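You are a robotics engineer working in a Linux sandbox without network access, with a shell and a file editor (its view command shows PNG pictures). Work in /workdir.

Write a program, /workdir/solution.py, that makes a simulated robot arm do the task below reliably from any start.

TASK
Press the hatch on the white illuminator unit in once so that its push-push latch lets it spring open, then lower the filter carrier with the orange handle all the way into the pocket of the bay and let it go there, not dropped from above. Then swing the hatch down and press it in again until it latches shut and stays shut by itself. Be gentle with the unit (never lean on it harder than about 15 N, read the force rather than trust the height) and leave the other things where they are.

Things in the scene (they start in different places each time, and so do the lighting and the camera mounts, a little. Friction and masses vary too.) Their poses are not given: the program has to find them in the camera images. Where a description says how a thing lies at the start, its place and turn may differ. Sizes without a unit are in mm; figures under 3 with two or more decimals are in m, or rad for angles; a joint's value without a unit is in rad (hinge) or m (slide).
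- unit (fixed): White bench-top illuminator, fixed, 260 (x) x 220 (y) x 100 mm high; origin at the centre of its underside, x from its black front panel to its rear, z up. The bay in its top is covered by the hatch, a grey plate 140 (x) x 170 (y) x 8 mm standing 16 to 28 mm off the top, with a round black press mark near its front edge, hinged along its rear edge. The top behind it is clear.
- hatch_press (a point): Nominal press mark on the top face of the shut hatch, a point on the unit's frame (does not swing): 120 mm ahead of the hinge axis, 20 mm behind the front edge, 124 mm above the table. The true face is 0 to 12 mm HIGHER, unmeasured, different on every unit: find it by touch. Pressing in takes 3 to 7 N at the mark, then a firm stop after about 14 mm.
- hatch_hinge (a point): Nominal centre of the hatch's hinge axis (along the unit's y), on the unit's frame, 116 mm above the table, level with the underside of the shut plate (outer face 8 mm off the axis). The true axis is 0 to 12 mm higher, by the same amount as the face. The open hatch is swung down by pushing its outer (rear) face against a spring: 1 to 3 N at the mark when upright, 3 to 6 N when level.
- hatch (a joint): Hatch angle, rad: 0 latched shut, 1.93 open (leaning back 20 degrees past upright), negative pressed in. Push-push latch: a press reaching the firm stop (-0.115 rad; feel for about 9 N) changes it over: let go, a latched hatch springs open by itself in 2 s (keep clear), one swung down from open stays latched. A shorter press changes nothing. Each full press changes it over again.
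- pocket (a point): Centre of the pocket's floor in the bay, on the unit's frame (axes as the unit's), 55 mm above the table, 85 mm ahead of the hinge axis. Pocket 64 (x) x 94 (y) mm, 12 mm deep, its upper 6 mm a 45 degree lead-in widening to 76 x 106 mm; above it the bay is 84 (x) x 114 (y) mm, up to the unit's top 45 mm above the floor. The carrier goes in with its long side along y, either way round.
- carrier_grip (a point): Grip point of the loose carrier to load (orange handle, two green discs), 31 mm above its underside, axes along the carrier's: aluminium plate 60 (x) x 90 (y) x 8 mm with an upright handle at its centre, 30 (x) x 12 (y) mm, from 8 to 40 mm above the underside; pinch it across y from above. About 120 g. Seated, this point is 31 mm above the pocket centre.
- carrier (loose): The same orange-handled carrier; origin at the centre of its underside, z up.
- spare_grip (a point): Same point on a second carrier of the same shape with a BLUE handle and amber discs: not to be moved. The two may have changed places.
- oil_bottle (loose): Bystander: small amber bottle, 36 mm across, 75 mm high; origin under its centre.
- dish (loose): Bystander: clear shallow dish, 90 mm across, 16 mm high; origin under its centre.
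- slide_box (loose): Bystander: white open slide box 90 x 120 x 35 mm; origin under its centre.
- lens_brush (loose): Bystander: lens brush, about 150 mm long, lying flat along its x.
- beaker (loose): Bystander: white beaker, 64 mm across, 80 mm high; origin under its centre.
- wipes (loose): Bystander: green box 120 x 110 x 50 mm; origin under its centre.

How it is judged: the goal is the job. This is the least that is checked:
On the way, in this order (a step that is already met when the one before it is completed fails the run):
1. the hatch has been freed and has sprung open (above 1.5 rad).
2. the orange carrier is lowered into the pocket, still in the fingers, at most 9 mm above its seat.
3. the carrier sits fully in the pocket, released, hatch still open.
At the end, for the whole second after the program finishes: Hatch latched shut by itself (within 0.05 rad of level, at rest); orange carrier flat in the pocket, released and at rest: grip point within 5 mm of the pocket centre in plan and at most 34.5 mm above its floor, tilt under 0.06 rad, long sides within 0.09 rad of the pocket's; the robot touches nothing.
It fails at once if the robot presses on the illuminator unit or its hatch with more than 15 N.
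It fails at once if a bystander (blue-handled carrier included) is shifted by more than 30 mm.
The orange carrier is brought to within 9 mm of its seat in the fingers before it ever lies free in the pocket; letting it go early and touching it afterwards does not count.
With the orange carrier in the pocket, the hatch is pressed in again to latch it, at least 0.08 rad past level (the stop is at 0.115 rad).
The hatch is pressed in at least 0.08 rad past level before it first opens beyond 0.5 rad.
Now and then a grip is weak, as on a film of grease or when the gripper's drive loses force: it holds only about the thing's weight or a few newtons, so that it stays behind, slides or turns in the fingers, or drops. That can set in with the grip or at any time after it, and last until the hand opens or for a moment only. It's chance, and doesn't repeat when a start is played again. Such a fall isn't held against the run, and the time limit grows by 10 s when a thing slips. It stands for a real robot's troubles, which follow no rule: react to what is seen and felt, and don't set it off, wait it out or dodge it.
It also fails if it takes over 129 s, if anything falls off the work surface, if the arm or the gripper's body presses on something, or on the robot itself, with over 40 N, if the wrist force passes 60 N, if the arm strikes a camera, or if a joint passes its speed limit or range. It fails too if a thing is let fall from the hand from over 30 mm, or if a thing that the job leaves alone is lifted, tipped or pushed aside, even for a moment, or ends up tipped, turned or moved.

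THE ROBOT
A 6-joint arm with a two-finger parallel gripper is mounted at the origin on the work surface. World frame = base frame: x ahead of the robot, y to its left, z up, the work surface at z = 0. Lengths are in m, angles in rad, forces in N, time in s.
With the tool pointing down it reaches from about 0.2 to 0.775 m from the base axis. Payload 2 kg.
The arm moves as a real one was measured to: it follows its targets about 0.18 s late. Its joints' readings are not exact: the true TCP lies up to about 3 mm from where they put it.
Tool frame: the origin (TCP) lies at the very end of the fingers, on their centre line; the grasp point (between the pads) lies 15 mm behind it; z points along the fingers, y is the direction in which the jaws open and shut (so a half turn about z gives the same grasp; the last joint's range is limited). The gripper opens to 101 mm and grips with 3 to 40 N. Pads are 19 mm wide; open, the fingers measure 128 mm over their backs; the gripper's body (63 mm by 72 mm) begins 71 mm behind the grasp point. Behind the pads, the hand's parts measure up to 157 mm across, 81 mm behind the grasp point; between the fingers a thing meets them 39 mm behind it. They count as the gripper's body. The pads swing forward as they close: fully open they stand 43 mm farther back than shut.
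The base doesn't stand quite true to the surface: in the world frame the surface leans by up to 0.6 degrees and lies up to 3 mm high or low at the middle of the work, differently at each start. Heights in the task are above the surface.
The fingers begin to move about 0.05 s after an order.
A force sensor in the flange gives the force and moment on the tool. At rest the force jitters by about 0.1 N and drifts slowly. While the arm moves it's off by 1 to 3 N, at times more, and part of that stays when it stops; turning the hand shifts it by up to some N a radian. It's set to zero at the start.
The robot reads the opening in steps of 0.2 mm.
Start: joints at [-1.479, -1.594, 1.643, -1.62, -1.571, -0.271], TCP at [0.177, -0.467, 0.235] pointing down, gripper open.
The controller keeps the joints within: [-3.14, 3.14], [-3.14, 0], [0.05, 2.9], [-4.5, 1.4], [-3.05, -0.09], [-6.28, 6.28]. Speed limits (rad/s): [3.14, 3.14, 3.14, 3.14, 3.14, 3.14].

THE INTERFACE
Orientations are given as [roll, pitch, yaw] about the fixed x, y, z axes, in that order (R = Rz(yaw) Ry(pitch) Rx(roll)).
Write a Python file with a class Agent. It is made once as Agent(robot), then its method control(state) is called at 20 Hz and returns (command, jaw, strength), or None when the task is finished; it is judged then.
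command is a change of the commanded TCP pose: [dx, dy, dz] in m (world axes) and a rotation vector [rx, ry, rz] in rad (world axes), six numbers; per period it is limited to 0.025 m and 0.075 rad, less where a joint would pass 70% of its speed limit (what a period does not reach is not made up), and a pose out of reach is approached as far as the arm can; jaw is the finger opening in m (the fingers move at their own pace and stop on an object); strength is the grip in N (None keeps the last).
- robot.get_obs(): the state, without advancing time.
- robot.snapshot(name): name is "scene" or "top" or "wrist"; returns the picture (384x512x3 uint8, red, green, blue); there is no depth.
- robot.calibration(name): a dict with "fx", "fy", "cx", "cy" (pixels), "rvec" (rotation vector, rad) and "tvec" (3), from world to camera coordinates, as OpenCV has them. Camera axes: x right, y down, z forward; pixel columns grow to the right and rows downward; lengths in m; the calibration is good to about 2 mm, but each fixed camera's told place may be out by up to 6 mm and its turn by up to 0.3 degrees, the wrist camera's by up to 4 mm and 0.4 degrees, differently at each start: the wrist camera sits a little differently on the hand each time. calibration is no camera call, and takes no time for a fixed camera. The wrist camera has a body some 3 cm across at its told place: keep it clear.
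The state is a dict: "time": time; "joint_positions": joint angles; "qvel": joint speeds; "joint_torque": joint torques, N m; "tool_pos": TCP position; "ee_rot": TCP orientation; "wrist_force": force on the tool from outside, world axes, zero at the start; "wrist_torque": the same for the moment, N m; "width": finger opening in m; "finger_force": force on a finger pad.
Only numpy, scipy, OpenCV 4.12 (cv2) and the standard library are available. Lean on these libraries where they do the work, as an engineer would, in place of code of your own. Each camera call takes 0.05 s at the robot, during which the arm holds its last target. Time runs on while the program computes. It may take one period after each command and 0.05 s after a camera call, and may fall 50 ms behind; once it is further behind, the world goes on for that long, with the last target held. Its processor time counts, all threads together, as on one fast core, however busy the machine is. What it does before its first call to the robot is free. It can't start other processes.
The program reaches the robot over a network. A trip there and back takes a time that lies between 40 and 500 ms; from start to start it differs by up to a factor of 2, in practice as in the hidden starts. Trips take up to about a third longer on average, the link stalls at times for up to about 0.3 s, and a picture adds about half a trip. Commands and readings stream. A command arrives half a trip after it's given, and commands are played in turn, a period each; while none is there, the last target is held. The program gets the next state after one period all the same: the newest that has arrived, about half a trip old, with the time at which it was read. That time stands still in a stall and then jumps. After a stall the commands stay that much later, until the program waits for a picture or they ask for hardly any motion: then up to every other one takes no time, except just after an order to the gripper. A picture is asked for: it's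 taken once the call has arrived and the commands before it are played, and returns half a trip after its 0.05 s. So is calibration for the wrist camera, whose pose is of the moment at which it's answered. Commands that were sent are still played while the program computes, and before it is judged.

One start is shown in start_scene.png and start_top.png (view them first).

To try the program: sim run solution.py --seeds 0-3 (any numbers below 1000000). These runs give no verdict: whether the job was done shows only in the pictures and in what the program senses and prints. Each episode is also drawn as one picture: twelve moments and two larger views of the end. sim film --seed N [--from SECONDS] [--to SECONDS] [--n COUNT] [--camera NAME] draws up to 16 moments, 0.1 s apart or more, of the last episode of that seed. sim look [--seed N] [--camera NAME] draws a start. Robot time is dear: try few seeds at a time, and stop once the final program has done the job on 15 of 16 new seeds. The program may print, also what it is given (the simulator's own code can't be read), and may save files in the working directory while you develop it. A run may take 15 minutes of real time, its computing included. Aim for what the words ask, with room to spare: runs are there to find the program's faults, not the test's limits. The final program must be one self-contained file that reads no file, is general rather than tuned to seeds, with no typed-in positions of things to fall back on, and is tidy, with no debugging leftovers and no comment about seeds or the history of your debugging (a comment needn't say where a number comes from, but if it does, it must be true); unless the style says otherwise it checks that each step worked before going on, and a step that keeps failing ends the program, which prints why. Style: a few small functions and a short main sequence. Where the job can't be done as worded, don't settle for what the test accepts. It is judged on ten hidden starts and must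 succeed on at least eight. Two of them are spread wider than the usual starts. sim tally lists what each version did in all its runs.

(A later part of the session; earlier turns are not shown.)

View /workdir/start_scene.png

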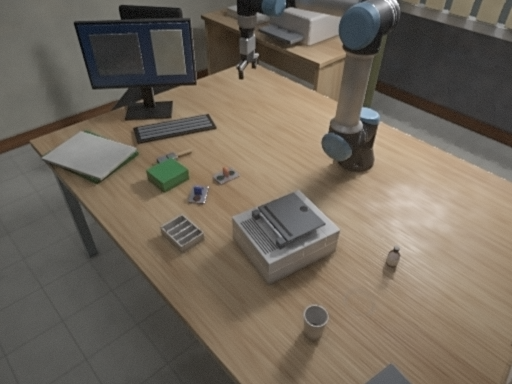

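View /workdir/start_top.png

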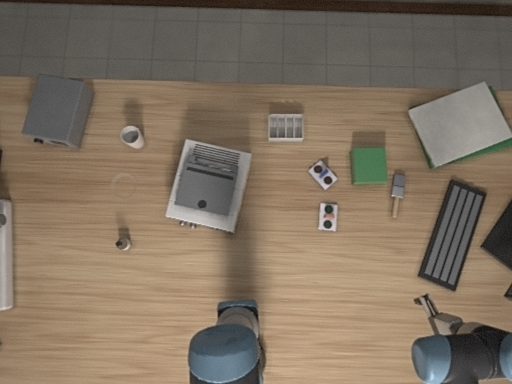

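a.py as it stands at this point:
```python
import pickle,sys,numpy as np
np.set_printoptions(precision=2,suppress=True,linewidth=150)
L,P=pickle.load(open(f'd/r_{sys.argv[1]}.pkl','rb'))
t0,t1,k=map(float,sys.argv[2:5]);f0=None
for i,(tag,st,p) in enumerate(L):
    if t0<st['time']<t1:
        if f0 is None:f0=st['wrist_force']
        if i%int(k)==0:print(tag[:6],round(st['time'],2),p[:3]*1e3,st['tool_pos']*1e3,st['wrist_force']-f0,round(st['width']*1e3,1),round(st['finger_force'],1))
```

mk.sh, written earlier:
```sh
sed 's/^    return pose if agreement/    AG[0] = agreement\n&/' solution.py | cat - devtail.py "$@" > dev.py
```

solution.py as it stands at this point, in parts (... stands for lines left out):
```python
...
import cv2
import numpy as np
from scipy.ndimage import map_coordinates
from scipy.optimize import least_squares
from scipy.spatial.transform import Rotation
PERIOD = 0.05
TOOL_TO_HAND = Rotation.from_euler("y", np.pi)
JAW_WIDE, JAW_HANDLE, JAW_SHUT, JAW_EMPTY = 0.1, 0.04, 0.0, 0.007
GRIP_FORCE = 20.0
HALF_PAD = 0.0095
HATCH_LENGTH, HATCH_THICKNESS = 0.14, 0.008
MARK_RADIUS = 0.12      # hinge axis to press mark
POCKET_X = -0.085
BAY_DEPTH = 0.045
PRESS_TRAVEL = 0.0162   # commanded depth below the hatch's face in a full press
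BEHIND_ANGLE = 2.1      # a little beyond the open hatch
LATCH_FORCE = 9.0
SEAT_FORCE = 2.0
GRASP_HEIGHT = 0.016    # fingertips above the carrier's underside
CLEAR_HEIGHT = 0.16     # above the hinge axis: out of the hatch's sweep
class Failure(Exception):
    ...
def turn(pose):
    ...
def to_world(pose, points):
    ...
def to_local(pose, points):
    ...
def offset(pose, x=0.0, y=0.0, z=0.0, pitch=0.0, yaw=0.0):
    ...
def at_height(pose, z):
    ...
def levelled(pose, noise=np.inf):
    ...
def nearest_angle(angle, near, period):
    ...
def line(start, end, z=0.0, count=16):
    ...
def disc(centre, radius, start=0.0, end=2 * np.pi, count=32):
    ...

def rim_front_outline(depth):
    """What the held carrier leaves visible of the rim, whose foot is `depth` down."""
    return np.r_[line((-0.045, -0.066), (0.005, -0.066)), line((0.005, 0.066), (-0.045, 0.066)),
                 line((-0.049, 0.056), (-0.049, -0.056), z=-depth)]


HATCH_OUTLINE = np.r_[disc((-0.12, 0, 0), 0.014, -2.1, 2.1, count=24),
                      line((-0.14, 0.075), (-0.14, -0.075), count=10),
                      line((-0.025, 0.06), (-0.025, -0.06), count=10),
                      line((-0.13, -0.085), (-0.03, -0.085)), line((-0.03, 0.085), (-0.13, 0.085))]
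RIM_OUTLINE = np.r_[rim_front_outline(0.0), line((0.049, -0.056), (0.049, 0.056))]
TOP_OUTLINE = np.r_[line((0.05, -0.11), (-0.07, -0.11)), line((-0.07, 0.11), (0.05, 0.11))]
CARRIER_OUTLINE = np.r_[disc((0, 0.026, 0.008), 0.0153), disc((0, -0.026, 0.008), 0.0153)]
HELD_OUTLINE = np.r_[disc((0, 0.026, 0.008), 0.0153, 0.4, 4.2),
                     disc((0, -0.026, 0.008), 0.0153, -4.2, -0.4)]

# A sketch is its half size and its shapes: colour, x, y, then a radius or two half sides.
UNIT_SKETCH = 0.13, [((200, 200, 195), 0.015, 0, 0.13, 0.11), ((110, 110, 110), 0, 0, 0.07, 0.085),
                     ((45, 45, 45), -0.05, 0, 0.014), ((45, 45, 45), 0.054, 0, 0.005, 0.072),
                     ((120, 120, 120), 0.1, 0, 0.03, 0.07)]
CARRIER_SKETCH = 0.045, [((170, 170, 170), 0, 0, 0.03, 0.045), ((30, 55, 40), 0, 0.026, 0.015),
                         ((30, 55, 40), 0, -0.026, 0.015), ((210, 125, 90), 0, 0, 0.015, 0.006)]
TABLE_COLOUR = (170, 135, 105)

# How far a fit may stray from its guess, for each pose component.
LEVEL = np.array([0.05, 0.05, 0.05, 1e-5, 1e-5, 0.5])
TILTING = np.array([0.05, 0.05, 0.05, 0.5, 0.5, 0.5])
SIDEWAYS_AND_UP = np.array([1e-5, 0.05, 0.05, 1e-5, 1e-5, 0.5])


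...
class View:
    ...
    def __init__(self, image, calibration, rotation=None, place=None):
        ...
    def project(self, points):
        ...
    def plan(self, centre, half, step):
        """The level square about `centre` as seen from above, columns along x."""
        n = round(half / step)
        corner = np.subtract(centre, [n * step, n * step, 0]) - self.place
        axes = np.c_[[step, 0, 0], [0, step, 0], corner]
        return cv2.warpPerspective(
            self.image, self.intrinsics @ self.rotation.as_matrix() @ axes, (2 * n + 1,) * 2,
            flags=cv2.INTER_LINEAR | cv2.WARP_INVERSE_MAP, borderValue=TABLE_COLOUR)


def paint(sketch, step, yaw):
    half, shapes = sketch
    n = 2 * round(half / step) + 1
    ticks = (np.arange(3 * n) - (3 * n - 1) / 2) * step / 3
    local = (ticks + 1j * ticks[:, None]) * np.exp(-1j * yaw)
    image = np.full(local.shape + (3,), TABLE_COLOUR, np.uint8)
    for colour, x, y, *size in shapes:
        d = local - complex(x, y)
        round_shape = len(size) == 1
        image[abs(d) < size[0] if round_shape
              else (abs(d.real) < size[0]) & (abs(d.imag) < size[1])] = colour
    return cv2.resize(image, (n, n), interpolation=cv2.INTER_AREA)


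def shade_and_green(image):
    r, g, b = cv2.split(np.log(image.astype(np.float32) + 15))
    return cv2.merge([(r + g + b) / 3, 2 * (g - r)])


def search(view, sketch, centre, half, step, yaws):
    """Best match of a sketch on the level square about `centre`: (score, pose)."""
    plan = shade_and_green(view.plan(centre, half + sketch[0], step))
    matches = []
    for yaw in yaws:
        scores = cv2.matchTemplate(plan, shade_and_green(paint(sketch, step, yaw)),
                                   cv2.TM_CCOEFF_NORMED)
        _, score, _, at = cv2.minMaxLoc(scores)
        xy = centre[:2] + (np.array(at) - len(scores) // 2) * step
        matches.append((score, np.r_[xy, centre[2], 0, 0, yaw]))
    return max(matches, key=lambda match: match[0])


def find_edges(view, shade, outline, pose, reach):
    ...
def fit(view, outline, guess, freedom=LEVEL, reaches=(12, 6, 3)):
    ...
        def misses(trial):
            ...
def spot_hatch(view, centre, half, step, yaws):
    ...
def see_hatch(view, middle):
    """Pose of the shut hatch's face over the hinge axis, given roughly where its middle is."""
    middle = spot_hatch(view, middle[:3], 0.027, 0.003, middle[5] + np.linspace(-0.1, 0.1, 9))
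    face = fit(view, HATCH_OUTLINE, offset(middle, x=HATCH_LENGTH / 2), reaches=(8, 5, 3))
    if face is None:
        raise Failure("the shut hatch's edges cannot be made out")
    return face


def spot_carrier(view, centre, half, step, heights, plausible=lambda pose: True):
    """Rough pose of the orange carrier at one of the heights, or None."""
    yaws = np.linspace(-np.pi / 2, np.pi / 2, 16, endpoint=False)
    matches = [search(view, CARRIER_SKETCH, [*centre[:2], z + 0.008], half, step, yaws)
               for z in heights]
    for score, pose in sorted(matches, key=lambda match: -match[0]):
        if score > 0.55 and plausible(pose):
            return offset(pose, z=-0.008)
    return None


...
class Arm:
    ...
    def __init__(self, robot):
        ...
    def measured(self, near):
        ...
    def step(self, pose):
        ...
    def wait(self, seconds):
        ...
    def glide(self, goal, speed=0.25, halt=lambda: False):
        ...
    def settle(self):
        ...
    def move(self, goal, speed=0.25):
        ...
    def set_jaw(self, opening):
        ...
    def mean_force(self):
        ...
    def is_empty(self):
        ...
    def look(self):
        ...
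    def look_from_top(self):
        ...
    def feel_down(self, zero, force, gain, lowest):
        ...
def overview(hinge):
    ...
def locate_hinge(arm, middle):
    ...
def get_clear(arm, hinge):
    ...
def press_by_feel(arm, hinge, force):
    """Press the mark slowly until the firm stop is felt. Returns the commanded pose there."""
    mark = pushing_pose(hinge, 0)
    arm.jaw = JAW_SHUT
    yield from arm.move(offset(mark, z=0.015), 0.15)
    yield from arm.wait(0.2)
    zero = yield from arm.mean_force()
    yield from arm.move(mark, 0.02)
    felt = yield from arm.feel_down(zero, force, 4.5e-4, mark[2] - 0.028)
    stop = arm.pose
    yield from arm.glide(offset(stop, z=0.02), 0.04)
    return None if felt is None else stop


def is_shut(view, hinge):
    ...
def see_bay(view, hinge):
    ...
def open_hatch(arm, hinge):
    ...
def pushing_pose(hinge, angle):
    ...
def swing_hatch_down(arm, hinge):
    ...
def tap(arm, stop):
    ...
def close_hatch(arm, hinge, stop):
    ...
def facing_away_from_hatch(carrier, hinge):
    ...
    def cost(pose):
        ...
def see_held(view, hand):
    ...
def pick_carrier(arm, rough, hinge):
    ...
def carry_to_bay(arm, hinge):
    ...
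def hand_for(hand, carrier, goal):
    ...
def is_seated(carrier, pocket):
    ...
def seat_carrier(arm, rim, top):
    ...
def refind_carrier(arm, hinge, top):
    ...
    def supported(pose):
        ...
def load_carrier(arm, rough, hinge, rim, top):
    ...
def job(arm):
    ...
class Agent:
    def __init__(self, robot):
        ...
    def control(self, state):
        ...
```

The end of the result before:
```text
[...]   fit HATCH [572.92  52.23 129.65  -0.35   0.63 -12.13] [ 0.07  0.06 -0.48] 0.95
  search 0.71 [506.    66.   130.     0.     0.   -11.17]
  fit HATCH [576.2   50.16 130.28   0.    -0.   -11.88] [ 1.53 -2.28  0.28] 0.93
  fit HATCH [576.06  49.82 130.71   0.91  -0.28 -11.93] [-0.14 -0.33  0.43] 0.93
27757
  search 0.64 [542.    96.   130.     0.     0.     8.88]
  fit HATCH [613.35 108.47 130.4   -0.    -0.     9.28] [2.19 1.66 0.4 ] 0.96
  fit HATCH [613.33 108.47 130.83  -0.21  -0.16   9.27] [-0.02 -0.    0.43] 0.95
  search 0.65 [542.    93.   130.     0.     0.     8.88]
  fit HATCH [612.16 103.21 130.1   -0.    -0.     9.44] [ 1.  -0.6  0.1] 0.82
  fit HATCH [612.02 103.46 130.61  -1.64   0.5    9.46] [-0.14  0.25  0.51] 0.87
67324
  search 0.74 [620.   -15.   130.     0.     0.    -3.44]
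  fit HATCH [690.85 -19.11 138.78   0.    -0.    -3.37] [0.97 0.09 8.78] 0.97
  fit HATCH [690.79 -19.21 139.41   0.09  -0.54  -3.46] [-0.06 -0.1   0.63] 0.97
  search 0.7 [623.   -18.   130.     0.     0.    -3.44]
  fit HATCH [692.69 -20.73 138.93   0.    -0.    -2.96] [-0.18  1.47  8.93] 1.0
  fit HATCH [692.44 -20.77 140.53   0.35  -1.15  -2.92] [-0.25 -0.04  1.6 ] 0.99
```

```bash
cd /workdir; cat > g.py <<'E'
import pickle,glob
from dev import *
import dev
def V(p):
    K=p[1];return View(p[0],dict(fx=K[0,0],fy=K[1,1],cx=K[0,2],cy=K[1,2]),Rotation.from_rotvec(p[2]),p[3])
o=[]
for k,i in ((14963,0),(11250,0),(11250,1),(27757,1)):
    L,P=pickle.load(open(f'd/r_{k}.pkl','rb'));print(k)
    mid=offset(P[0][4],z=-.15,yaw=-np.pi/2)
    v=V(P[i]);f=see_hatch(v,mid)
    sh=cv2.GaussianBlur(v.image[...,2].astype(np.float32),(0,0),.7)
    e,n,c=find_edges(v,sh,HATCH_OUTLINE,f,3)
    r=((e-v.project(to_world(f,HATCH_OUTLINE[:,:3])))*n).sum(1)
    im=cv2.resize(v.image[20:250,130:390,::-1],None,fx=3,fy=3,interpolation=cv2.INTER_CUBIC)
    for q,k in zip(e,c&(abs(r)<1.2)):cv2.circle(im,(int((q[0]-130+.5)*3),int((q[1]-20+.5)*3)),2,(0,255,0) if k else (0,0,255),-1)
    o.append(im)
cv2.imwrite('m.png',np.vstack([np.hstack(o[:2]),np.hstack(o[2:])]))
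E
python3 g.py
```

View /workdir/m.png

```text
14963
  search 0.64 [533.   123.   130.     0.     0.    -6.88]
  fit HATCH [605.22 112.86 127.47  -0.    -0.    -7.93] [ 2.72 -1.76 -2.53] 0.8
11250
  search 0.64 [623.   114.   130.     0.     0.    -4.87]
  fit HATCH [692.81 110.03 140.84   0.    -0.    -3.9 ] [ 0.06  1.97 10.84] 0.82
11250
  search 0.66 [623.   114.   130.     0.     0.    -3.44]
  fit HATCH [693.15 110.6  140.79   0.     0.    -3.62] [ 0.28  0.8  10.79] 0.84
27757
  search 0.65 [542.    93.   130.     0.     0.     8.88]
  fit HATCH [612.16 103.21 130.1   -0.    -0.     9.44] [ 1.  -0.6  0.1] 0.82
```

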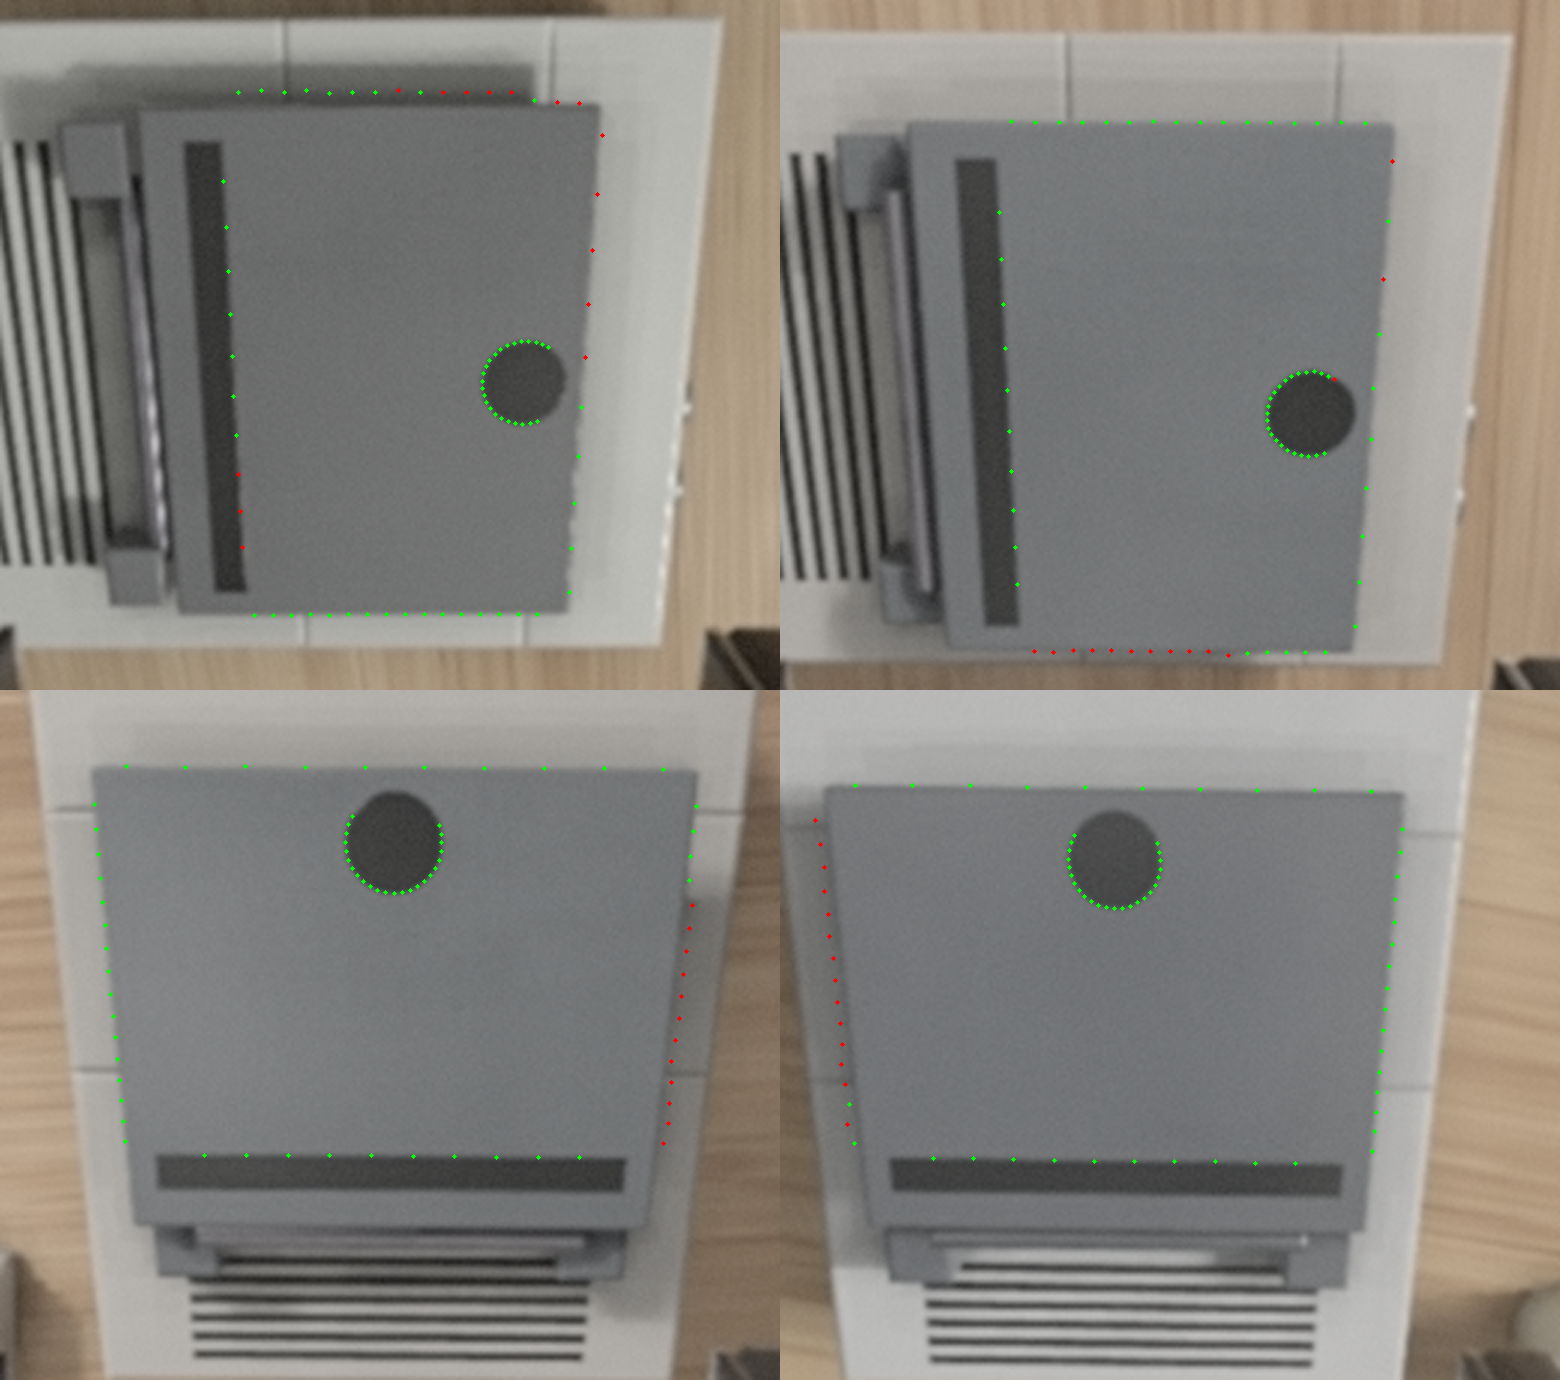

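```bash
cd /workdir; cat > g.py <<'E'
import pickle,glob
from dev import *
def V(p):
    K=p[1];return View(p[0],dict(fx=K[0,0],fy=K[1,1],cx=K[0,2],cy=K[1,2]),Rotation.from_rotvec(p[2]),p[3])
parts=[line((-0.025,.06),(-.025,-.06)),line((-.013,-.06),(-.013,.06)),line((-.022,-.075),(-.016,-.075)),line((-.016,.075),(-.022,.075)),disc((-0.12,0,0),.014,-2.1,2.1)]
for k in (75097,37664,60783,51569,67324):
    L,P=pickle.load(open(f'd/r_{k}.pkl','rb'))
    mid=offset(P[0][4],z=-.15,yaw=-np.pi/2)
    for i in (0,1):
      v=V(P[i]);f=see_hatch(v,mid)
      sh=cv2.GaussianBlur(v.image[...,2].astype(np.float32),(0,0),.7);R=[]
      for O in parts:
        e,n,c=find_edges(v,sh,O,f,3)
        R.append(np.median(((e-v.project(to_world(f,O[:,:3])))*n).sum(1)))
      print('R',np.array(R))
E
python3 g.py | grep ^R
```

```text
R [ 0.1  -0.77 -0.11  1.18 -0.29]
R [-0.29 -0.53  0.92  0.39 -0.59]
R [ 0.14 -0.68 -0.16  0.74 -0.46]
R [ 0.12 -0.81  0.41 -0.06 -0.31]
R [ 0.12 -0.58  0.04  1.12 -0.41]
R [-0.1  -0.57  0.64  0.28 -0.43]
R [ 0.12 -0.62  0.16  1.02 -0.32]
R [ 0.04 -0.59  0.8  -0.04 -0.66]
R [ 0.07 -0.56  0.23  1.21 -0.3 ]
R [-0.04 -0.78  1.16 -0.27 -0.55]
```

```bash
cd /workdir; python3 - <<'E'
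s=open('solution.py').read()
a=s.index("HATCH_OUTLINE =");b=s.index("RIM_OUTLINE =")
s=s[:a]+'''# The printed mark and stripe count most: shadows blur the hatch's own edges.
HATCH_OUTLINE = np.r_[
    disc((-0.12, 0, 0), 0.0136, -2.1, 2.1, count=24),
    line((-0.025, 0.07), (-0.025, -0.07)), line((-0.0136, -0.07), (-0.0136, 0.07), count=8),
    line((-0.022, -0.0755), (-0.016, -0.0755), count=8),
    line((-0.016, 0.0755), (-0.022, 0.0755), count=8),
    line((-0.14, 0.075), (-0.14, -0.075), count=4),
    line((-0.13, -0.085), (-0.03, -0.085), count=4), line((-0.03, 0.085), (-0.13, 0.085), count=4)]
'''+s[b:]
s=s.replace("reaches=(8, 5, 3))","reaches=(6, 4, 3))")
open('solution.py','w').write(s)
E
sh mk.sh; cat > g.py <<'E'
import pickle,glob
from dev import *
def V(p):
    K=p[1];return View(p[0],dict(fx=K[0,0],fy=K[1,1],cx=K[0,2],cy=K[1,2]),Rotation.from_rotvec(p[2]),p[3])
for k in (14963,11250,75097,37664,60783,51569,27757,67324):
    L,P=pickle.load(open(f'd/r_{k}.pkl','rb'));print(k)
    mid=offset(P[0][4],z=-.15,yaw=-np.pi/2)
    for p in P[:2]: f=see_hatch(V(p),mid)
    if k in(37664,75097,27757):
        print(is_shut(V(P[-1]),offset(P[-1][4],x=.05,z=-.16)),is_shut(V(P[2]),offset(P[2][4],x=.05,z=-.16)))
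E
python3 g.py | grep -v search
for v in "5 0.0" "6 0.04"; do set -- $v; (cat drop.py; echo "DIST=$2") > x.py; sh mk.sh x.py; sim run dev.py --seeds $1 ; done
```

```text
14963
  fit HATCH [605.76 117.63 122.09   0.    -0.    -6.53] [ 3.27  3.01 -7.91] 0.96
11250
  fit HATCH [693.   110.64 140.15   0.    -0.    -3.78] [ 0.25  2.58 10.15] 0.96
  fit HATCH [693.41 110.14 139.88   0.     0.    -3.76] [0.54 0.34 9.88] 0.96
75097
  fit HATCH [550.26 -18.7  134.97   0.    -0.     4.16] [1.39 1.1  4.97] 0.99
  fit HATCH [549.65 -21.34 134.59   0.    -0.     3.99] [ 0.9  -0.28  4.59] 1.0
  fit HATCH [549.14 -20.22 137.75   0.    -0.     3.98] [-0.05 -0.32  0.29] 1.0
  fit HATCH None  0.18
True False
37664
  fit HATCH [606.66  43.68 124.74  -0.     0.    -3.95] [ 0.89  1.28 -5.26] 0.97
  fit HATCH [605.67  42.77 124.7    0.     0.    -3.93] [ 2.78 -1.38 -5.3 ] 0.99
  fit HATCH [606.18  43.37 131.38   0.     0.    -3.93] [-0.31 -0.11 -1.18] 0.96
  fit HATCH None  0.26
True False
60783
  fit HATCH [602.52 120.87 129.43   0.    -0.    -7.16] [ 3.02  0.25 -0.57] 0.99
  fit HATCH [601.35 119.96 129.24   0.    -0.    -7.2 ] [ 1.86 -0.66 -0.76] 0.99
51569
  fit HATCH [573.    52.55 130.39   0.    -0.   -12.11] [1.69 1.82 0.39] 0.97
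  fit HATCH [576.11  49.75 130.01   0.    -0.   -11.97] [ 1.44 -2.69  0.01] 0.99
27757
  fit HATCH [613.25 109.9  129.35   0.    -0.     9.69] [ 2.09  3.09 -0.65] 0.96
  fit HATCH [612.4  103.88 129.03   0.     0.     9.67] [ 1.24  0.07 -0.97] 0.95
  fit HATCH [610.38 107.43 131.25  -0.    -0.     9.7 ] [ 0.16  0.94 -2.37] 0.95
  fit HATCH None  0.24
True False
67324
  fit HATCH [690.9  -18.71 138.94   0.    -0.    -3.21] [1.03 0.49 8.94] 0.99
  fit HATCH [692.64 -21.41 138.71   0.    -0.    -3.2 ] [-0.23  0.79  8.71] 0.97
seed 5: ran (42.09 s, 0.4 s of it while the program computed)
  peaks (forces smoothed over 0.04 s; joint_speed as a share of its limit): {'wrist_N': 12.25, 'joint_speed': 0.68}
  printed:
      search 0.75 [536.   126.   130.     0.     0.    -4.58]
      search 0.81 [ 506. -288.    8.    0.    0.    0.]
    0.1 locate_hinge eye [-83.15   3.62 173.23]
      search 0.65 [533.   123.   130.     0.     0.    -6.02]
      fit HATCH [605.8  117.53 122.41   0.    -0.    -6.54] [ 3.18  1.87 -7.59] 0.95
      search 0.68 [530.   129.   130.     0.     0.    -6.02]
      fit HATCH [603.77 120.83 122.27   0.     0.    -6.57] [ 4.16 -0.84 -7.73] 0.95
    7.6 open_hatch eye [-80.45   3.2  173.23]
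      feel [-4.87  1.3  10.71] z 112.56 lowest 94.27 peak 12.0 dt 4.4
      fit RIM [521.76 130.03 113.79   0.     0.    -6.58] [-0.23  0.12 11.52] 1.0
      fit TOP [521.76 130.86  99.55   0.     0.    -6.72] [ 0.    0.83 -0.45] 1.0
    19.4 pick_carrier eye [-80.45   3.2  178.98]
      search 0.88 [ 508. -288.    8.    0.    0.    0.]
      fit CARRIER [ 507.16 -287.78    1.22    0.67    1.6    -3.2 ] [-0.84  0.22  1.22] 1.0
      fit HELD [ 507.11 -287.44   16.82    0.89   -0.12   -3.22] [-0.06  0.34  0.6 ] 1.0
    27.0 carry_to_bay eye [-80.45   3.2  178.98]
    31.6 seat_carrier eye [-80.45   3.2  178.98]
      fit HELD [521.86 130.19 140.86   0.94   0.34  -6.54] [-0.13  0.28  0.84] 1.0
      fit rimfront [522.08 129.41 119.33   0.     0.    -6.53] [ 0.32 -0.63 -0.21] 0.98
    DROP 31.6167 0.004176503313763259
    the carrier was missed or has slipped
    33.7 refind_carrier eye [-80.45   3.2  178.98]
      search 0.46 [534.21 129.13   8.     0.     0.   -11.25]
      search 0.44 [522.21 129.13  68.31   0.     0.   -11.25]
      search 0.37 [490.21 357.13 113.31   0.     0.   -90.  ]
      search 0.44 [534.21 137.13   8.     0.     0.   -11.25]
      search 0.41 [522.21 129.13  68.31   0.     0.   -11.25]
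      search 0.38 [458.21 389.13 113.31   0.     0.    33.75]
    stopped: the carrier is lost from sight or does not stand upright
    open pad x2 11.9
    id 10250
seed 5 drawn, picture: /workdir/pics/film_35_5.png
1 run
seed 6: ran (40.75 s, 0.38 s of it while the program computed)
  peaks (forces smoothed over 0.04 s; joint_speed as a share of its limit): {'wrist_N': 9.82, 'joint_speed': 0.64}
  printed:
      search 0.81 [620.   108.   130.     0.     0.    -4.58]
      search 0.78 [ 626.   -252.      8.      0.      0.    -33.75]
    0.1 locate_hinge eye [-83.16   3.62 173.23]
      search 0.65 [623.   114.   130.     0.     0.    -4.58]
      fit HATCH [693.01 110.41 140.26   0.    -0.    -3.87] [ 0.23  2.   10.26] 0.96
      search 0.68 [623.   114.   130.     0.     0.    -3.15]
      fit HATCH [693.58 110.13 139.78   0.     0.    -3.76] [ 0.69 -0.02  9.78] 0.96
    7.7 open_hatch eye [-83.57   3.44 173.23]
      feel [-2.83  1.97  9.7 ] z 126.64 lowest 111.78 peak 10.4 dt 6.2
      fit RIM [607.63 116.   121.36   0.     0.    -3.72] [-0.71  0.44  1.57] 0.98
      fit TOP [607.63 115.39 106.13   0.     0.    -3.6 ] [-0.   -0.61  6.13] 1.0
    21.1 pick_carrier eye [-83.57   3.44 175.53]
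      search 0.83 [ 626.   -250.      8.      0.      0.    -33.75]
      fit CARRIER [ 624.4  -249.08    7.73   -0.05    0.96  -29.8 ] [-1.6   0.92  7.73] 1.0
      fit HELD [ 624.67 -248.7    22.99   -0.5    -0.54  -29.92] [0.26 0.38 0.26] 1.0
    28.4 carry_to_bay eye [-83.57   3.44 175.53]
    DROP 31.8333 0.03854200475556111
    the carrier was missed or has slipped
    33.0 refind_carrier eye [-83.57   3.44 175.53]
      search 0.42 [616.34 115.56   8.     0.     0.     0.  ]
      search 0.4 [604.34 115.56  71.43   0.     0.     0.  ]
      search 0.35 [684.34 335.56 116.43   0.     0.    56.25]
      search 0.44 [616.34 119.56   8.     0.     0.     0.  ]
      search 0.43 [604.34 111.56  71.43   0.     0.     0.  ]
      search 0.43 [ 468.34 -232.44  116.43    0.      0.    -22.5 ]
    stopped: the carrier is lost from sight or does not stand upright
    open pad x2 9.6
    id 12597
seed 6 drawn, picture: /workdir/pics/film_36_6.png
1 run
```

```bash
cd /workdir; python3 -c "
import pickle,cv2,numpy as np
o=[]
for k in (10250,12597):
    L,P=pickle.load(open(f'd/r_{k}.pkl','rb'));o.append(cv2.resize(P[-1][0][40:240,150:370,::-1],None,fx=3.5,fy=3.5,interpolation=cv2.INTER_CUBIC))
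cv2.imwrite('m.png',np.hstack(o))"; python3 a.py 10250 10.5 15 3 | cut -c8-
```

View /workdir/m.png

```text
10.59 [487.22 133.91 122.27] [487.17 133.9  127.67] [-0.74 -0.84  0.49] -0.0 0.7
10.73 [487.22 133.91 122.27] [487.05 134.01 124.39] [-1.54 -0.5   2.74] 0.0 1.4
10.88 [487.21 133.91 122.09] [487.03 134.04 122.8 ] [-2.65 -0.15  3.31] 0.0 1.5
11.03 [487.19 133.92 121.57] [487.03 134.07 122.44] [-2.52  0.35  2.99] 0.0 1.5
11.19 [487.17 133.92 121.07] [487.03 134.06 122.35] [-2.26  0.13  2.9 ] 0.0 1.5
11.32 [487.15 133.93 120.57] [487.02 134.08 122.26] [-2.2   0.41  3.07] 0.0 1.7
11.48 [487.13 133.93 120.07] [487.01 134.07 121.83] [-2.53  0.61  3.03] 0.0 1.7
11.64 [487.11 133.94 119.56] [487.   134.09 121.33] [-2.57  0.88  3.44] 0.0 1.8
11.78 [487.09 133.95 119.08] [486.99 134.09 120.9 ] [-3.06  0.6   3.09] 0.0 1.8
11.93 [487.07 133.95 118.59] [486.99 134.1  120.4 ] [-2.79  0.82  3.  ] 0.0 1.9
12.08 [487.05 133.96 118.09] [486.97 134.11 119.89] [-2.58  0.89  3.  ] 0.0 1.9
12.24 [487.03 133.97 117.6 ] [486.96 134.13 119.37] [-2.39  0.71  3.27] 0.0 1.9
12.39 [487.   133.97 117.11] [486.96 134.13 118.91] [-2.4   0.45  3.1 ] 0.0 2.0
12.54 [486.98 133.98 116.6 ] [486.94 134.14 118.41] [-2.45  0.51  2.85] 0.0 2.0
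12.69 [486.96 133.99 116.12] [486.94 134.15 117.92] [-2.44  0.31  3.41] 0.0 2.0
12.84 [486.94 133.99 115.65] [486.94 134.15 117.44] [-2.8   0.7   3.57] 0.0 2.0
12.99 [486.92 134.   115.18] [486.93 134.16 116.95] [-2.22  0.7   3.5 ] 0.0 1.9
13.14 [486.9  134.01 114.69] [486.93 134.17 116.47] [-1.82  0.34  2.95] 0.0 1.9
13.28 [486.89 134.01 114.17] [486.92 134.16 116.01] [-1.36  0.17  2.51] 0.0 1.8
13.43 [486.87 134.01 113.67] [486.92 134.19 115.59] [-1.84  0.22  3.97] 0.0 2.6
13.59 [486.85 134.02 113.27] [486.94 134.22 115.16] [-1.7   0.96  3.79] 0.0 2.4
13.73 [486.84 134.02 112.86] [486.97 134.22 114.72] [-2.47  0.51  5.7 ] 0.0 3.4
13.89 [486.82 134.03 112.5 ] [486.97 134.23 114.24] [-2.06  0.64  5.93] 0.0 3.5
14.04 [486.8  134.03 112.25] [486.99 134.24 113.87] [-2.51  0.51  7.41] 0.0 4.1
14.19 [486.78 134.04 112.06] [487.01 134.25 113.53] [-2.99  0.71  8.52] 0.0 4.6
14.31 [486.76 134.05 111.94] [487.01 134.27 113.27] [-2.69  0.74  8.84] 0.0 4.9
14.47 [486.73 134.05 111.85] [487.02 134.28 113.  ] [-3.23  0.68  9.47] 0.0 5.4
14.63 [486.72 134.06 111.82] [487.03 134.28 112.81] [-3.34  1.03 10.07] 0.0 5.6
14.78 [486.72 134.06 111.82] [487.03 134.29 112.68] [-3.59  0.66 10.64] 0.0 5.8
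14.93 [486.72 134.06 111.82] [487.02 134.3  112.61] [-3.69  0.71 11.02] 0.0 5.9
```

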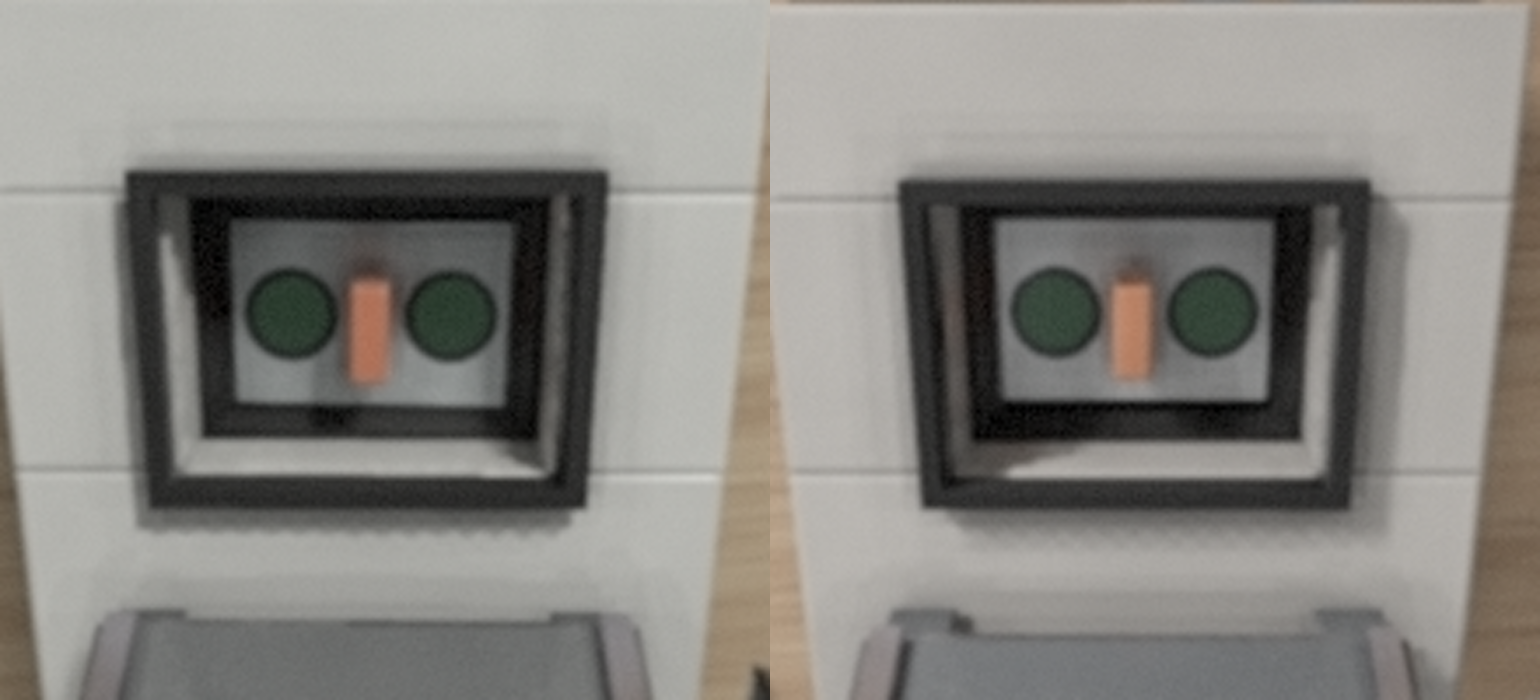

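```bash
cd /workdir; python3 - <<'E'
s=open('solution.py').read()
def rep(a,b):
    global s
    assert s.count(a)==1,a
    s=s.replace(a,b)
a=s.index("def paint");b=s.index("def shade_and_green")
s=s[:a]+'''def paint(sketch, step, yaw):
    """A sketch as a small plan view, and the mask of the pixels it covers wholly."""
    half, shapes = sketch
    n = 2 * round(half / step) + 1
    ticks = (np.arange(3 * n) - (3 * n - 1) / 2) * step / 3
    local = (ticks + 1j * ticks[:, None]) * np.exp(-1j * yaw)
    image = np.zeros(local.shape + (4,), np.uint8)
    for colour, x, y, *size in shapes:
        d = local - complex(x, y)
        round_shape = len(size) == 1
        image[abs(d) < size[0] if round_shape
              else (abs(d.real) < size[0]) & (abs(d.imag) < size[1])] = *colour, 255
    image = cv2.resize(image, (n, n), interpolation=cv2.INTER_AREA)
    return image[..., :3], np.uint8(image[..., 3] == 255)


'''+s[b:]
rep('''        scores = cv2.matchTemplate(plan, shade_and_green(paint(sketch, step, yaw)),
                                   cv2.TM_CCOEFF_NORMED)
        _, score, _, at = cv2.minMaxLoc(scores)
''','''        image, mask = paint(sketch, step, yaw)
        scores = cv2.matchTemplate(plan, shade_and_green(image), cv2.TM_CCOEFF_NORMED, mask=mask)
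        scores[~(scores <= 1)] = 0  # undefined on featureless patches
        _, score, _, at = cv2.minMaxLoc(scores)
''')
rep("TABLE_COLOUR = (170, 135, 105)\n","")
rep(", borderValue=TABLE_COLOUR)",", borderMode=cv2.BORDER_REPLICATE)")
rep("offset(mark, z=0.015), 0.15","offset(mark, z=0.02), 0.15")
rep("arm.move(mark, 0.02)","arm.move(offset(mark, z=0.005), 0.02)")
rep("4.5e-4","4.2e-4")
open('solution.py','w').write(s)
E
sh mk.sh; cat > g.py <<'E'
import pickle,glob,time
from dev import *
cv2.setNumThreads(1)
def V(p):
    K=p[1];return View(p[0],dict(fx=K[0,0],fy=K[1,1],cx=K[0,2],cy=K[1,2]),Rotation.from_rotvec(p[2]),p[3])
for f in sorted(glob.glob('d/s0_*')):
    v=View(*pickle.load(open(f,'rb'))['top']);t=time.time()
    spot_hatch(v,[0.5, 0, 0.13], 0.4, 0.006, np.arange(-1.6, 1.6, 0.08));c=spot_carrier(v,[.45,0],.55,.004,[0]);print(round(time.time()-t,2))
    uv=v.project(c[None,:3])[0].astype(int);cv2.circle(v.image,tuple(uv),18,(170,135,105),-1);spot_carrier(v,[.45,0],.55,.004,[0])
for k,i in ((10250,-1),(12597,-1),(11250,-1),(75097,5),(37664,5)):
    L,P=pickle.load(open(f'd/r_{k}.pkl','rb'));print(k)
    spot_carrier(V(P[i]),P[i][4],.24,.004,[0,.06,.105])
for k in (14963,11250,75097,37664,60783,51569,27757,67324):
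    L,P=pickle.load(open(f'd/r_{k}.pkl','rb'));print(k)
    mid=offset(P[0][4],z=-.15,yaw=-np.pi/2)
    for p in P[:2]: f=see_hatch(V(p),mid)
E
python3 g.py > o.txt; head -72 o.txt | paste - - - -; tail -n +73 o.txt
```

```text
  search 0.78 [536.   102.   130.     0.     0.     9.17]	  search 0.82 [ 558. -208.    8.    0.    0.  -90.]	2.46	  search 0.5 [386. 492.   8.   0.   0.   0.]
  search 0.87 [626.   -18.   130.     0.     0.    -4.58]	  search 0.84 [ 490.   -224.      8.      0.      0.     11.25]	2.27	  search 0.45 [606.  16.   8.   0.   0.   0.]
  search 0.81 [512.    60.   130.     0.     0.   -13.75]	  search 0.77 [ 546. -376.    8.    0.    0.    0.]	2.16	  search 0.48 [470.   60.    8.    0.    0.  -22.5]
  search 0.87 [548.    48.   130.     0.     0.    -9.17]	  search 0.78 [ 414.   -288.      8.      0.      0.     33.75]	2.15	  search 0.45 [ 582.   -236.      8.      0.      0.     11.25]
  search 0.8 [536.   120.   130.     0.     0.    -4.58]	  search 0.82 [ 506. -288.    8.    0.    0.    0.]	2.11	  search 0.44 [502.   124.     8.     0.     0.   -11.25]
  search 0.78 [548.    90.   130.     0.     0.    -4.58]	  search 0.82 [ 442. -204.    8.    0.    0.  -45.]	2.12	  search 0.48 [514. 128.   8.   0.   0.   0.]
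  search 0.8 [620.    54.   130.     0.     0.     9.17]	  search 0.84 [ 646.   -220.      8.      0.      0.     11.25]	2.54	  search 0.45 [598.  24.   8.   0.   0.   0.]
  search 0.82 [620.   108.   130.     0.     0.    -4.58]	  search 0.78 [ 626.   -252.      8.      0.      0.    -33.75]	2.24	  search 0.42 [598. 160.   8.   0.   0.   0.]
  search 0.8 [548.   132.   130.     0.     0.    -9.17]	  search 0.81 [ 374.  -252.     8.     0.     0.   -67.5]	2.64	  search 0.43 [538.   156.     8.     0.     0.    78.75]
  search 0.86 [530.    42.   130.     0.     0.    -4.58]	  search 0.77 [ 638.   -300.      8.      0.      0.     56.25]	2.43	  search 0.48 [494.    32.     8.     0.     0.   -11.25]
  search 0.74 [536.   120.   130.     0.     0.    -9.17]	  search 0.81 [ 486. -388.    8.    0.    0.  -45.]	2.36	  search 0.48 [498.   124.     8.     0.     0.   -11.25]
  search 0.77 [530.   150.   130.     0.     0.   -13.75]	  search 0.82 [ 426.  -380.     8.     0.     0.   -67.5]	2.34	  search 0.47 [-98. 152.   8.   0.   0. -90.]
  search 0.81 [548.   102.   130.     0.     0.    -4.58]	  search 0.77 [ 594. -300.    8.    0.    0.    0.]	2.48	  search 0.47 [518. 148.   8.   0.   0.   0.]
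  search 0.86 [488.    90.   130.     0.     0.   -13.75]	  search 0.82 [ 426.   -376.      8.      0.      0.    -33.75]	2.32	  search 0.47 [162.    36.     8.     0.     0.    11.25]
  search 0.82 [530.    48.   130.     0.     0.    -4.58]	  search 0.79 [ 458.   -340.      8.      0.      0.     78.75]	2.23	  search 0.43 [494.    32.     8.     0.     0.   -11.25]
  search 0.8 [488.   102.   130.     0.     0.     4.58]	  search 0.89 [ 418.   -248.      8.      0.      0.     78.75]	2.07	  search 0.46 [454.  92.   8.   0.   0.   0.]
  search 0.79 [476.   -30.   130.     0.     0.     4.58]	  search 0.78 [ 438.   -316.      8.      0.      0.    -11.25]	2.2	  search 0.47 [438.    -4.     8.     0.     0.    11.25]
  search 0.81 [530.   126.   130.     0.     0.   -13.75]	  search 0.8 [ 390.   -380.      8.      0.      0.    -78.75]	2.04	  search 0.43 [ 646. -268.    8.    0.    0.    0.]
10250
  search 0.75 [534.21 129.13   8.     0.     0.     0.  ]
  search 0.79 [522.21 129.13  68.     0.     0.   -11.25]
  search 0.52 [514.21 133.13 113.     0.     0.   -11.25]
12597
  search 0.78 [620.34 111.56   8.     0.     0.     0.  ]
  search 0.79 [604.34 115.56  68.     0.     0.     0.  ]
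  search 0.49 [596.34 115.56 113.     0.     0.     0.  ]
11250
  search 0.41 [700.23 144.16   8.     0.     0.     0.  ]
  search 0.42 [808.23 -99.84  68.     0.     0.    33.75]
  search 0.39 [772.23 -75.84 113.     0.     0.    33.75]
75097
  search 0.76 [ 439.8  -292.62    8.      0.      0.    -11.25]
  search 0.71 [ 431.8  -272.62   68.      0.      0.    -11.25]
  search 0.57 [ 427.8  -256.62  113.      0.      0.      0.  ]
37664
  search 0.86 [ 641.97 -295.23    8.      0.      0.     56.25]
  search 0.74 [ 633.97 -303.23   68.      0.      0.     56.25]
  search 0.61 [ 629.97 -311.23  113.      0.      0.     56.25]
14963
  search 0.66 [533.   123.   130.     0.     0.    -6.88]
  fit HATCH [605.76 117.63 122.09   0.    -0.    -6.53] [ 3.27  3.01 -7.91] 0.96
11250
  search 0.62 [623.   114.   130.     0.     0.    -4.87]
  fit HATCH [693.   110.64 140.15   0.    -0.    -3.78] [ 0.25  2.58 10.15] 0.96
  search 0.65 [623.   114.   130.     0.     0.    -3.44]
  fit HATCH [693.41 110.14 139.88   0.     0.    -3.76] [0.54 0.34 9.88] 0.96
75097
  search 0.71 [479.   -24.   130.     0.     0.     3.44]
  fit HATCH [550.26 -18.7  134.97   0.    -0.     4.16] [1.39 1.1  4.97] 0.99
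  search 0.76 [479.   -27.   130.     0.     0.     4.87]
  fit HATCH [549.65 -21.34 134.59   0.    -0.     3.99] [ 0.9  -0.28  4.59] 1.0
37664
  search 0.65 [536.    48.   130.     0.     0.    -4.58]
  fit HATCH [606.66  43.68 124.74  -0.     0.    -3.95] [ 0.89  1.28 -5.26] 0.97
  search 0.64 [533.    48.   130.     0.     0.    -4.58]
  fit HATCH [605.67  42.77 124.7    0.     0.    -3.93] [ 2.9   0.37 -5.3 ] 0.99
60783
  search 0.74 [530.   129.   130.     0.     0.    -6.88]
  fit HATCH [602.52 120.87 129.43   0.    -0.    -7.16] [ 3.02  0.25 -0.57] 0.99
  search 0.77 [530.   132.   130.     0.     0.    -6.88]
  fit HATCH [601.35 119.96 129.24   0.    -0.    -7.2 ] [ 1.86 -3.66 -0.76] 0.99
51569
  search 0.72 [503.    66.   130.     0.     0.   -12.61]
  fit HATCH [573.    52.55 130.39   0.    -0.   -12.11] [1.69 1.82 0.39] 0.97
  search 0.76 [506.    66.   130.     0.     0.   -11.17]
  fit HATCH [576.11  49.75 130.01   0.    -0.   -11.97] [ 1.44 -2.69  0.01] 0.99
27757
  search 0.61 [542.    96.   130.     0.     0.     8.88]
  fit HATCH [613.25 109.9  129.35   0.    -0.     9.69] [ 2.09  3.09 -0.65] 0.96
  search 0.62 [539.    93.   130.     0.     0.     8.88]
  fit HATCH [612.4  103.88 129.03   0.     0.     9.67] [ 4.24  0.07 -0.97] 0.95
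67324
  search 0.71 [620.   -15.   130.     0.     0.    -3.44]
  fit HATCH [690.9  -18.71 138.94   0.    -0.    -3.21] [1.03 0.49 8.94] 0.99
  search 0.72 [623.   -18.   130.     0.     0.    -3.44]
  fit HATCH [692.64 -21.41 138.71   0.    -0.    -3.2 ] [-0.23  0.79  8.71] 0.97
```

```bash
cd /workdir; sed -i 's/score > 0.55/score > 0.6/' solution.py; for v in "5 0.0" "8 0.06"; do set -- $v; (cat drop.py; echo "DIST=$2") > x.py; sh mk.sh x.py; sim run dev.py --seeds $1 ; done
```

```text
seed 5: ran (77.29 s, 0.98 s of it while the program computed)
  peaks (forces smoothed over 0.04 s; joint_speed as a share of its limit): {'wrist_N': 9.54, 'joint_speed': 0.39}
  printed:
      search 0.8 [536.   120.   130.     0.     0.    -4.58]
      search 0.82 [ 506. -288.    8.    0.    0.    0.]
    0.1 locate_hinge eye [-83.15   3.62 173.23]
      search 0.67 [533.   123.   130.     0.     0.    -6.02]
      fit HATCH [605.86 117.55 122.51   0.    -0.    -6.57] [ 3.24  1.88 -7.49] 0.95
      search 0.66 [530.   129.   130.     0.     0.    -6.02]
      fit HATCH [603.93 120.93 122.11   0.     0.    -6.54] [ 4.32 -0.73 -7.89] 0.96
    8.2 open_hatch eye [-80.45   3.11 173.23]
      feel [-3.29  1.31  9.65] z 113.44 lowest 94.11 peak 10.4 dt 6.4
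      fit RIM [521.72 129.96 113.86   0.     0.    -6.51] [-0.42  0.08 11.75] 1.0
      fit TOP [521.72 130.75  99.56   0.     0.    -6.72] [ 0.    0.79 -0.44] 1.0
    22.0 pick_carrier eye [-80.45   3.11 180.14]
      search 0.88 [ 508. -288.    8.    0.    0.    0.]
      fit CARRIER [ 507.12 -287.89    2.47    0.6     1.69   -3.21] [-0.88  0.11  2.47] 1.0
      fit HELD [ 507.12 -287.64   17.95    0.82   -0.06   -3.27] [-0.    0.25  0.48] 1.0
    29.6 carry_to_bay eye [-80.45   3.11 180.14]
    34.2 seat_carrier eye [-80.45   3.11 180.14]
      fit HELD [522.1  130.07 141.65   0.99   0.27  -6.47] [-0.04  0.19  0.63] 1.0
      fit rimfront [522.19 129.31 120.57   0.     0.    -6.46] [ 0.46 -0.65 -0.2 ] 0.98
    DROP 34.25 0.0041288127897293496
    the carrier was missed or has slipped
    36.4 refind_carrier eye [-80.45   3.11 180.14]
      search 0.74 [534.23 129.12   8.     0.     0.     0.  ]
      search 0.78 [522.23 129.12  69.46   0.     0.   -11.25]
      search 0.47 [514.23 133.12 114.46   0.     0.   -11.25]
    39.1 pick_carrier eye [-80.45   3.11 180.14]
      search 0.76 [524.23 129.12  69.46   0.     0.   -11.25]
      fit CARRIER [523.61 129.6   61.48   0.46   1.99  -6.65] [-0.61  0.48  0.02] 1.0
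      fit HELD [524.14 129.72  76.45   0.8    0.13  -6.51] [ 0.53  0.12 -0.04] 1.0
    45.0 carry_to_bay eye [-80.45   3.11 180.14]
    46.1 seat_carrier eye [-80.45   3.11 180.14]
      fit HELD [522.67 129.98 141.06   0.87   0.54  -6.42] [0.53 0.1  0.04] 1.0
      fit rimfront [522.17 129.29 120.56   0.     0.    -6.47] [ 0.45 -0.68 -0.21] 0.98
      fit HELD [522.18 129.3   91.42   0.82   0.53  -6.49] [ 0.54  0.11 -0.01] 1.0
      feel None z 82.52 lowest 81.47 peak 1.8 dt 3.0
      feel [-0.05  0.04  3.75] z 77.69 lowest 72.47 peak 3.9 dt 5.6
      fit HELD [522.65 129.58  61.63   1.06  -0.18  -6.54] [0.88 0.27 0.22] 1.0
      fit CARRIER [522.08 129.99  61.51   0.95   1.6   -6.64] [-0.1   0.7   0.05] 1.0
    62.4 close_hatch eye [-80.45   3.11 180.14]
    62.4 swing_hatch_down eye [-80.45   3.11 180.14]
      fit HATCH [606.41 120.26 129.08   0.     0.    -6.49] [-0.18  0.06  0.06] 0.96
    done: the carrier is seated and the hatch is latched
    TAP at 71.2 below 0.19 min-cmd 1.7 pad x2 5.7 gap 0.08
    open pad x2 9.3
    id 86898
seed 5 drawn, picture: /workdir/pics/film_37_5.png
1 run
seed 8: ran (73.75 s, 0.78 s of it while the program computed)
  peaks (forces smoothed over 0.04 s; joint_speed as a share of its limit): {'wrist_N': 10.51, 'joint_speed': 0.38}
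  printed:
      search 0.75 [548.    90.   130.     0.     0.    -4.58]
      search 0.81 [ 442. -204.    8.    0.    0.  -45.]
    0.1 locate_hinge eye [-83.15   3.62 173.23]
      search 0.64 [545.    93.   130.     0.     0.    -3.15]
      fit HATCH [616.83  92.03 126.98  -0.     0.    -2.3 ] [ 1.94  2.87 -3.02] 0.99
      search 0.61 [542.    93.   130.     0.     0.    -3.15]
      fit HATCH [616.6   89.8  127.52   0.     0.    -2.17] [ 4.71  0.65 -2.48] 0.92
    7.8 open_hatch eye [-84.24   4.77 173.23]
      feel [-3.31  0.9   9.56] z 115.5 lowest 99.52 peak 10.4 dt 7.5
      fit RIM [530.11  95.11 117.7    0.     0.    -2.12] [-0.55  0.86 10.18] 0.86
      fit TOP [530.11  94.65 101.24   0.     0.    -1.88] [-0.   -0.47  1.24] 1.0
    22.6 pick_carrier eye [-84.24   4.77 176.84]
      search 0.84 [ 440. -200.    8.    0.    0.  -45.]
      fit CARRIER [ 439.29 -197.88    4.61   -0.48    2.72  -39.63] [-0.71  2.12  4.61] 1.0
      fit HELD [ 439.23 -198.45   20.37   -0.4    -0.3   -40.03] [-0.06 -0.57  0.76] 1.0
    29.9 carry_to_bay eye [-84.24   4.77 176.84]
    DROP 32.175 0.05243828678759559
    the carrier was missed or has slipped
    33.3 refind_carrier eye [-84.24   4.77 176.84]
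      search 0.8 [542.67  94.25   8.     0.     0.     0.  ]
      search 0.82 [526.67  94.25  67.85   0.     0.     0.  ]
      search 0.49 [518.67  98.25 112.85   0.     0.     0.  ]
    35.7 pick_carrier eye [-84.24   4.77 176.84]
      search 0.85 [528.67  94.25  67.85   0.     0.     0.  ]
      fit CARRIER [528.18  94.96  60.2    0.5    2.1   -2.1 ] [-0.49  0.71  0.35] 1.0
      fit HELD [528.64  94.43  72.73   0.31   0.02  -2.26] [ 0.46 -0.53 -2.47] 1.0
    41.6 carry_to_bay eye [-84.24   4.77 176.84]
    42.9 seat_carrier eye [-84.24   4.77 176.84]
      fit HELD [531.12  93.75 140.67  -0.15   0.49  -2.61] [ 0.45 -0.5  -2.47] 1.0
      fit rimfront [530.86  93.22 119.37   0.     0.    -2.4 ] [ 0.74 -1.89 -1.95] 1.0
      fit HELD [530.85  93.23  89.83  -0.07   0.44  -2.34] [ 0.45 -0.49 -2.49] 1.0
      feel None z 83.26 lowest 82.35 peak 1.3 dt 3.2
      feel [-1.36 -0.24  5.19] z 78.67 lowest 73.35 peak 5.5 dt 5.7
      fit HELD [531.02  93.32  60.33   0.15  -0.12  -2.32] [ 0.71 -0.42 -2.1 ] 1.0
      fit CARRIER [530.73  93.99  60.08   0.19   1.17  -2.31] [-0.12  0.77  0.23] 1.0
    59.0 close_hatch eye [-84.24   4.77 176.84]
    59.0 swing_hatch_down eye [-84.24   4.77 176.84]
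      fit HATCH [615.64  90.99 130.59   0.     0.    -2.19] [ 0.03 -0.04 -0.54] 0.93
    done: the carrier is seated and the hatch is latched
    TAP at 67.8 below 0.2 min-cmd 1.7 pad x2 6.3 gap 0.07
    open pad x2 10.0
    id 99342
seed 8 drawn, picture: /workdir/pics/film_38_8.png
1 run
```

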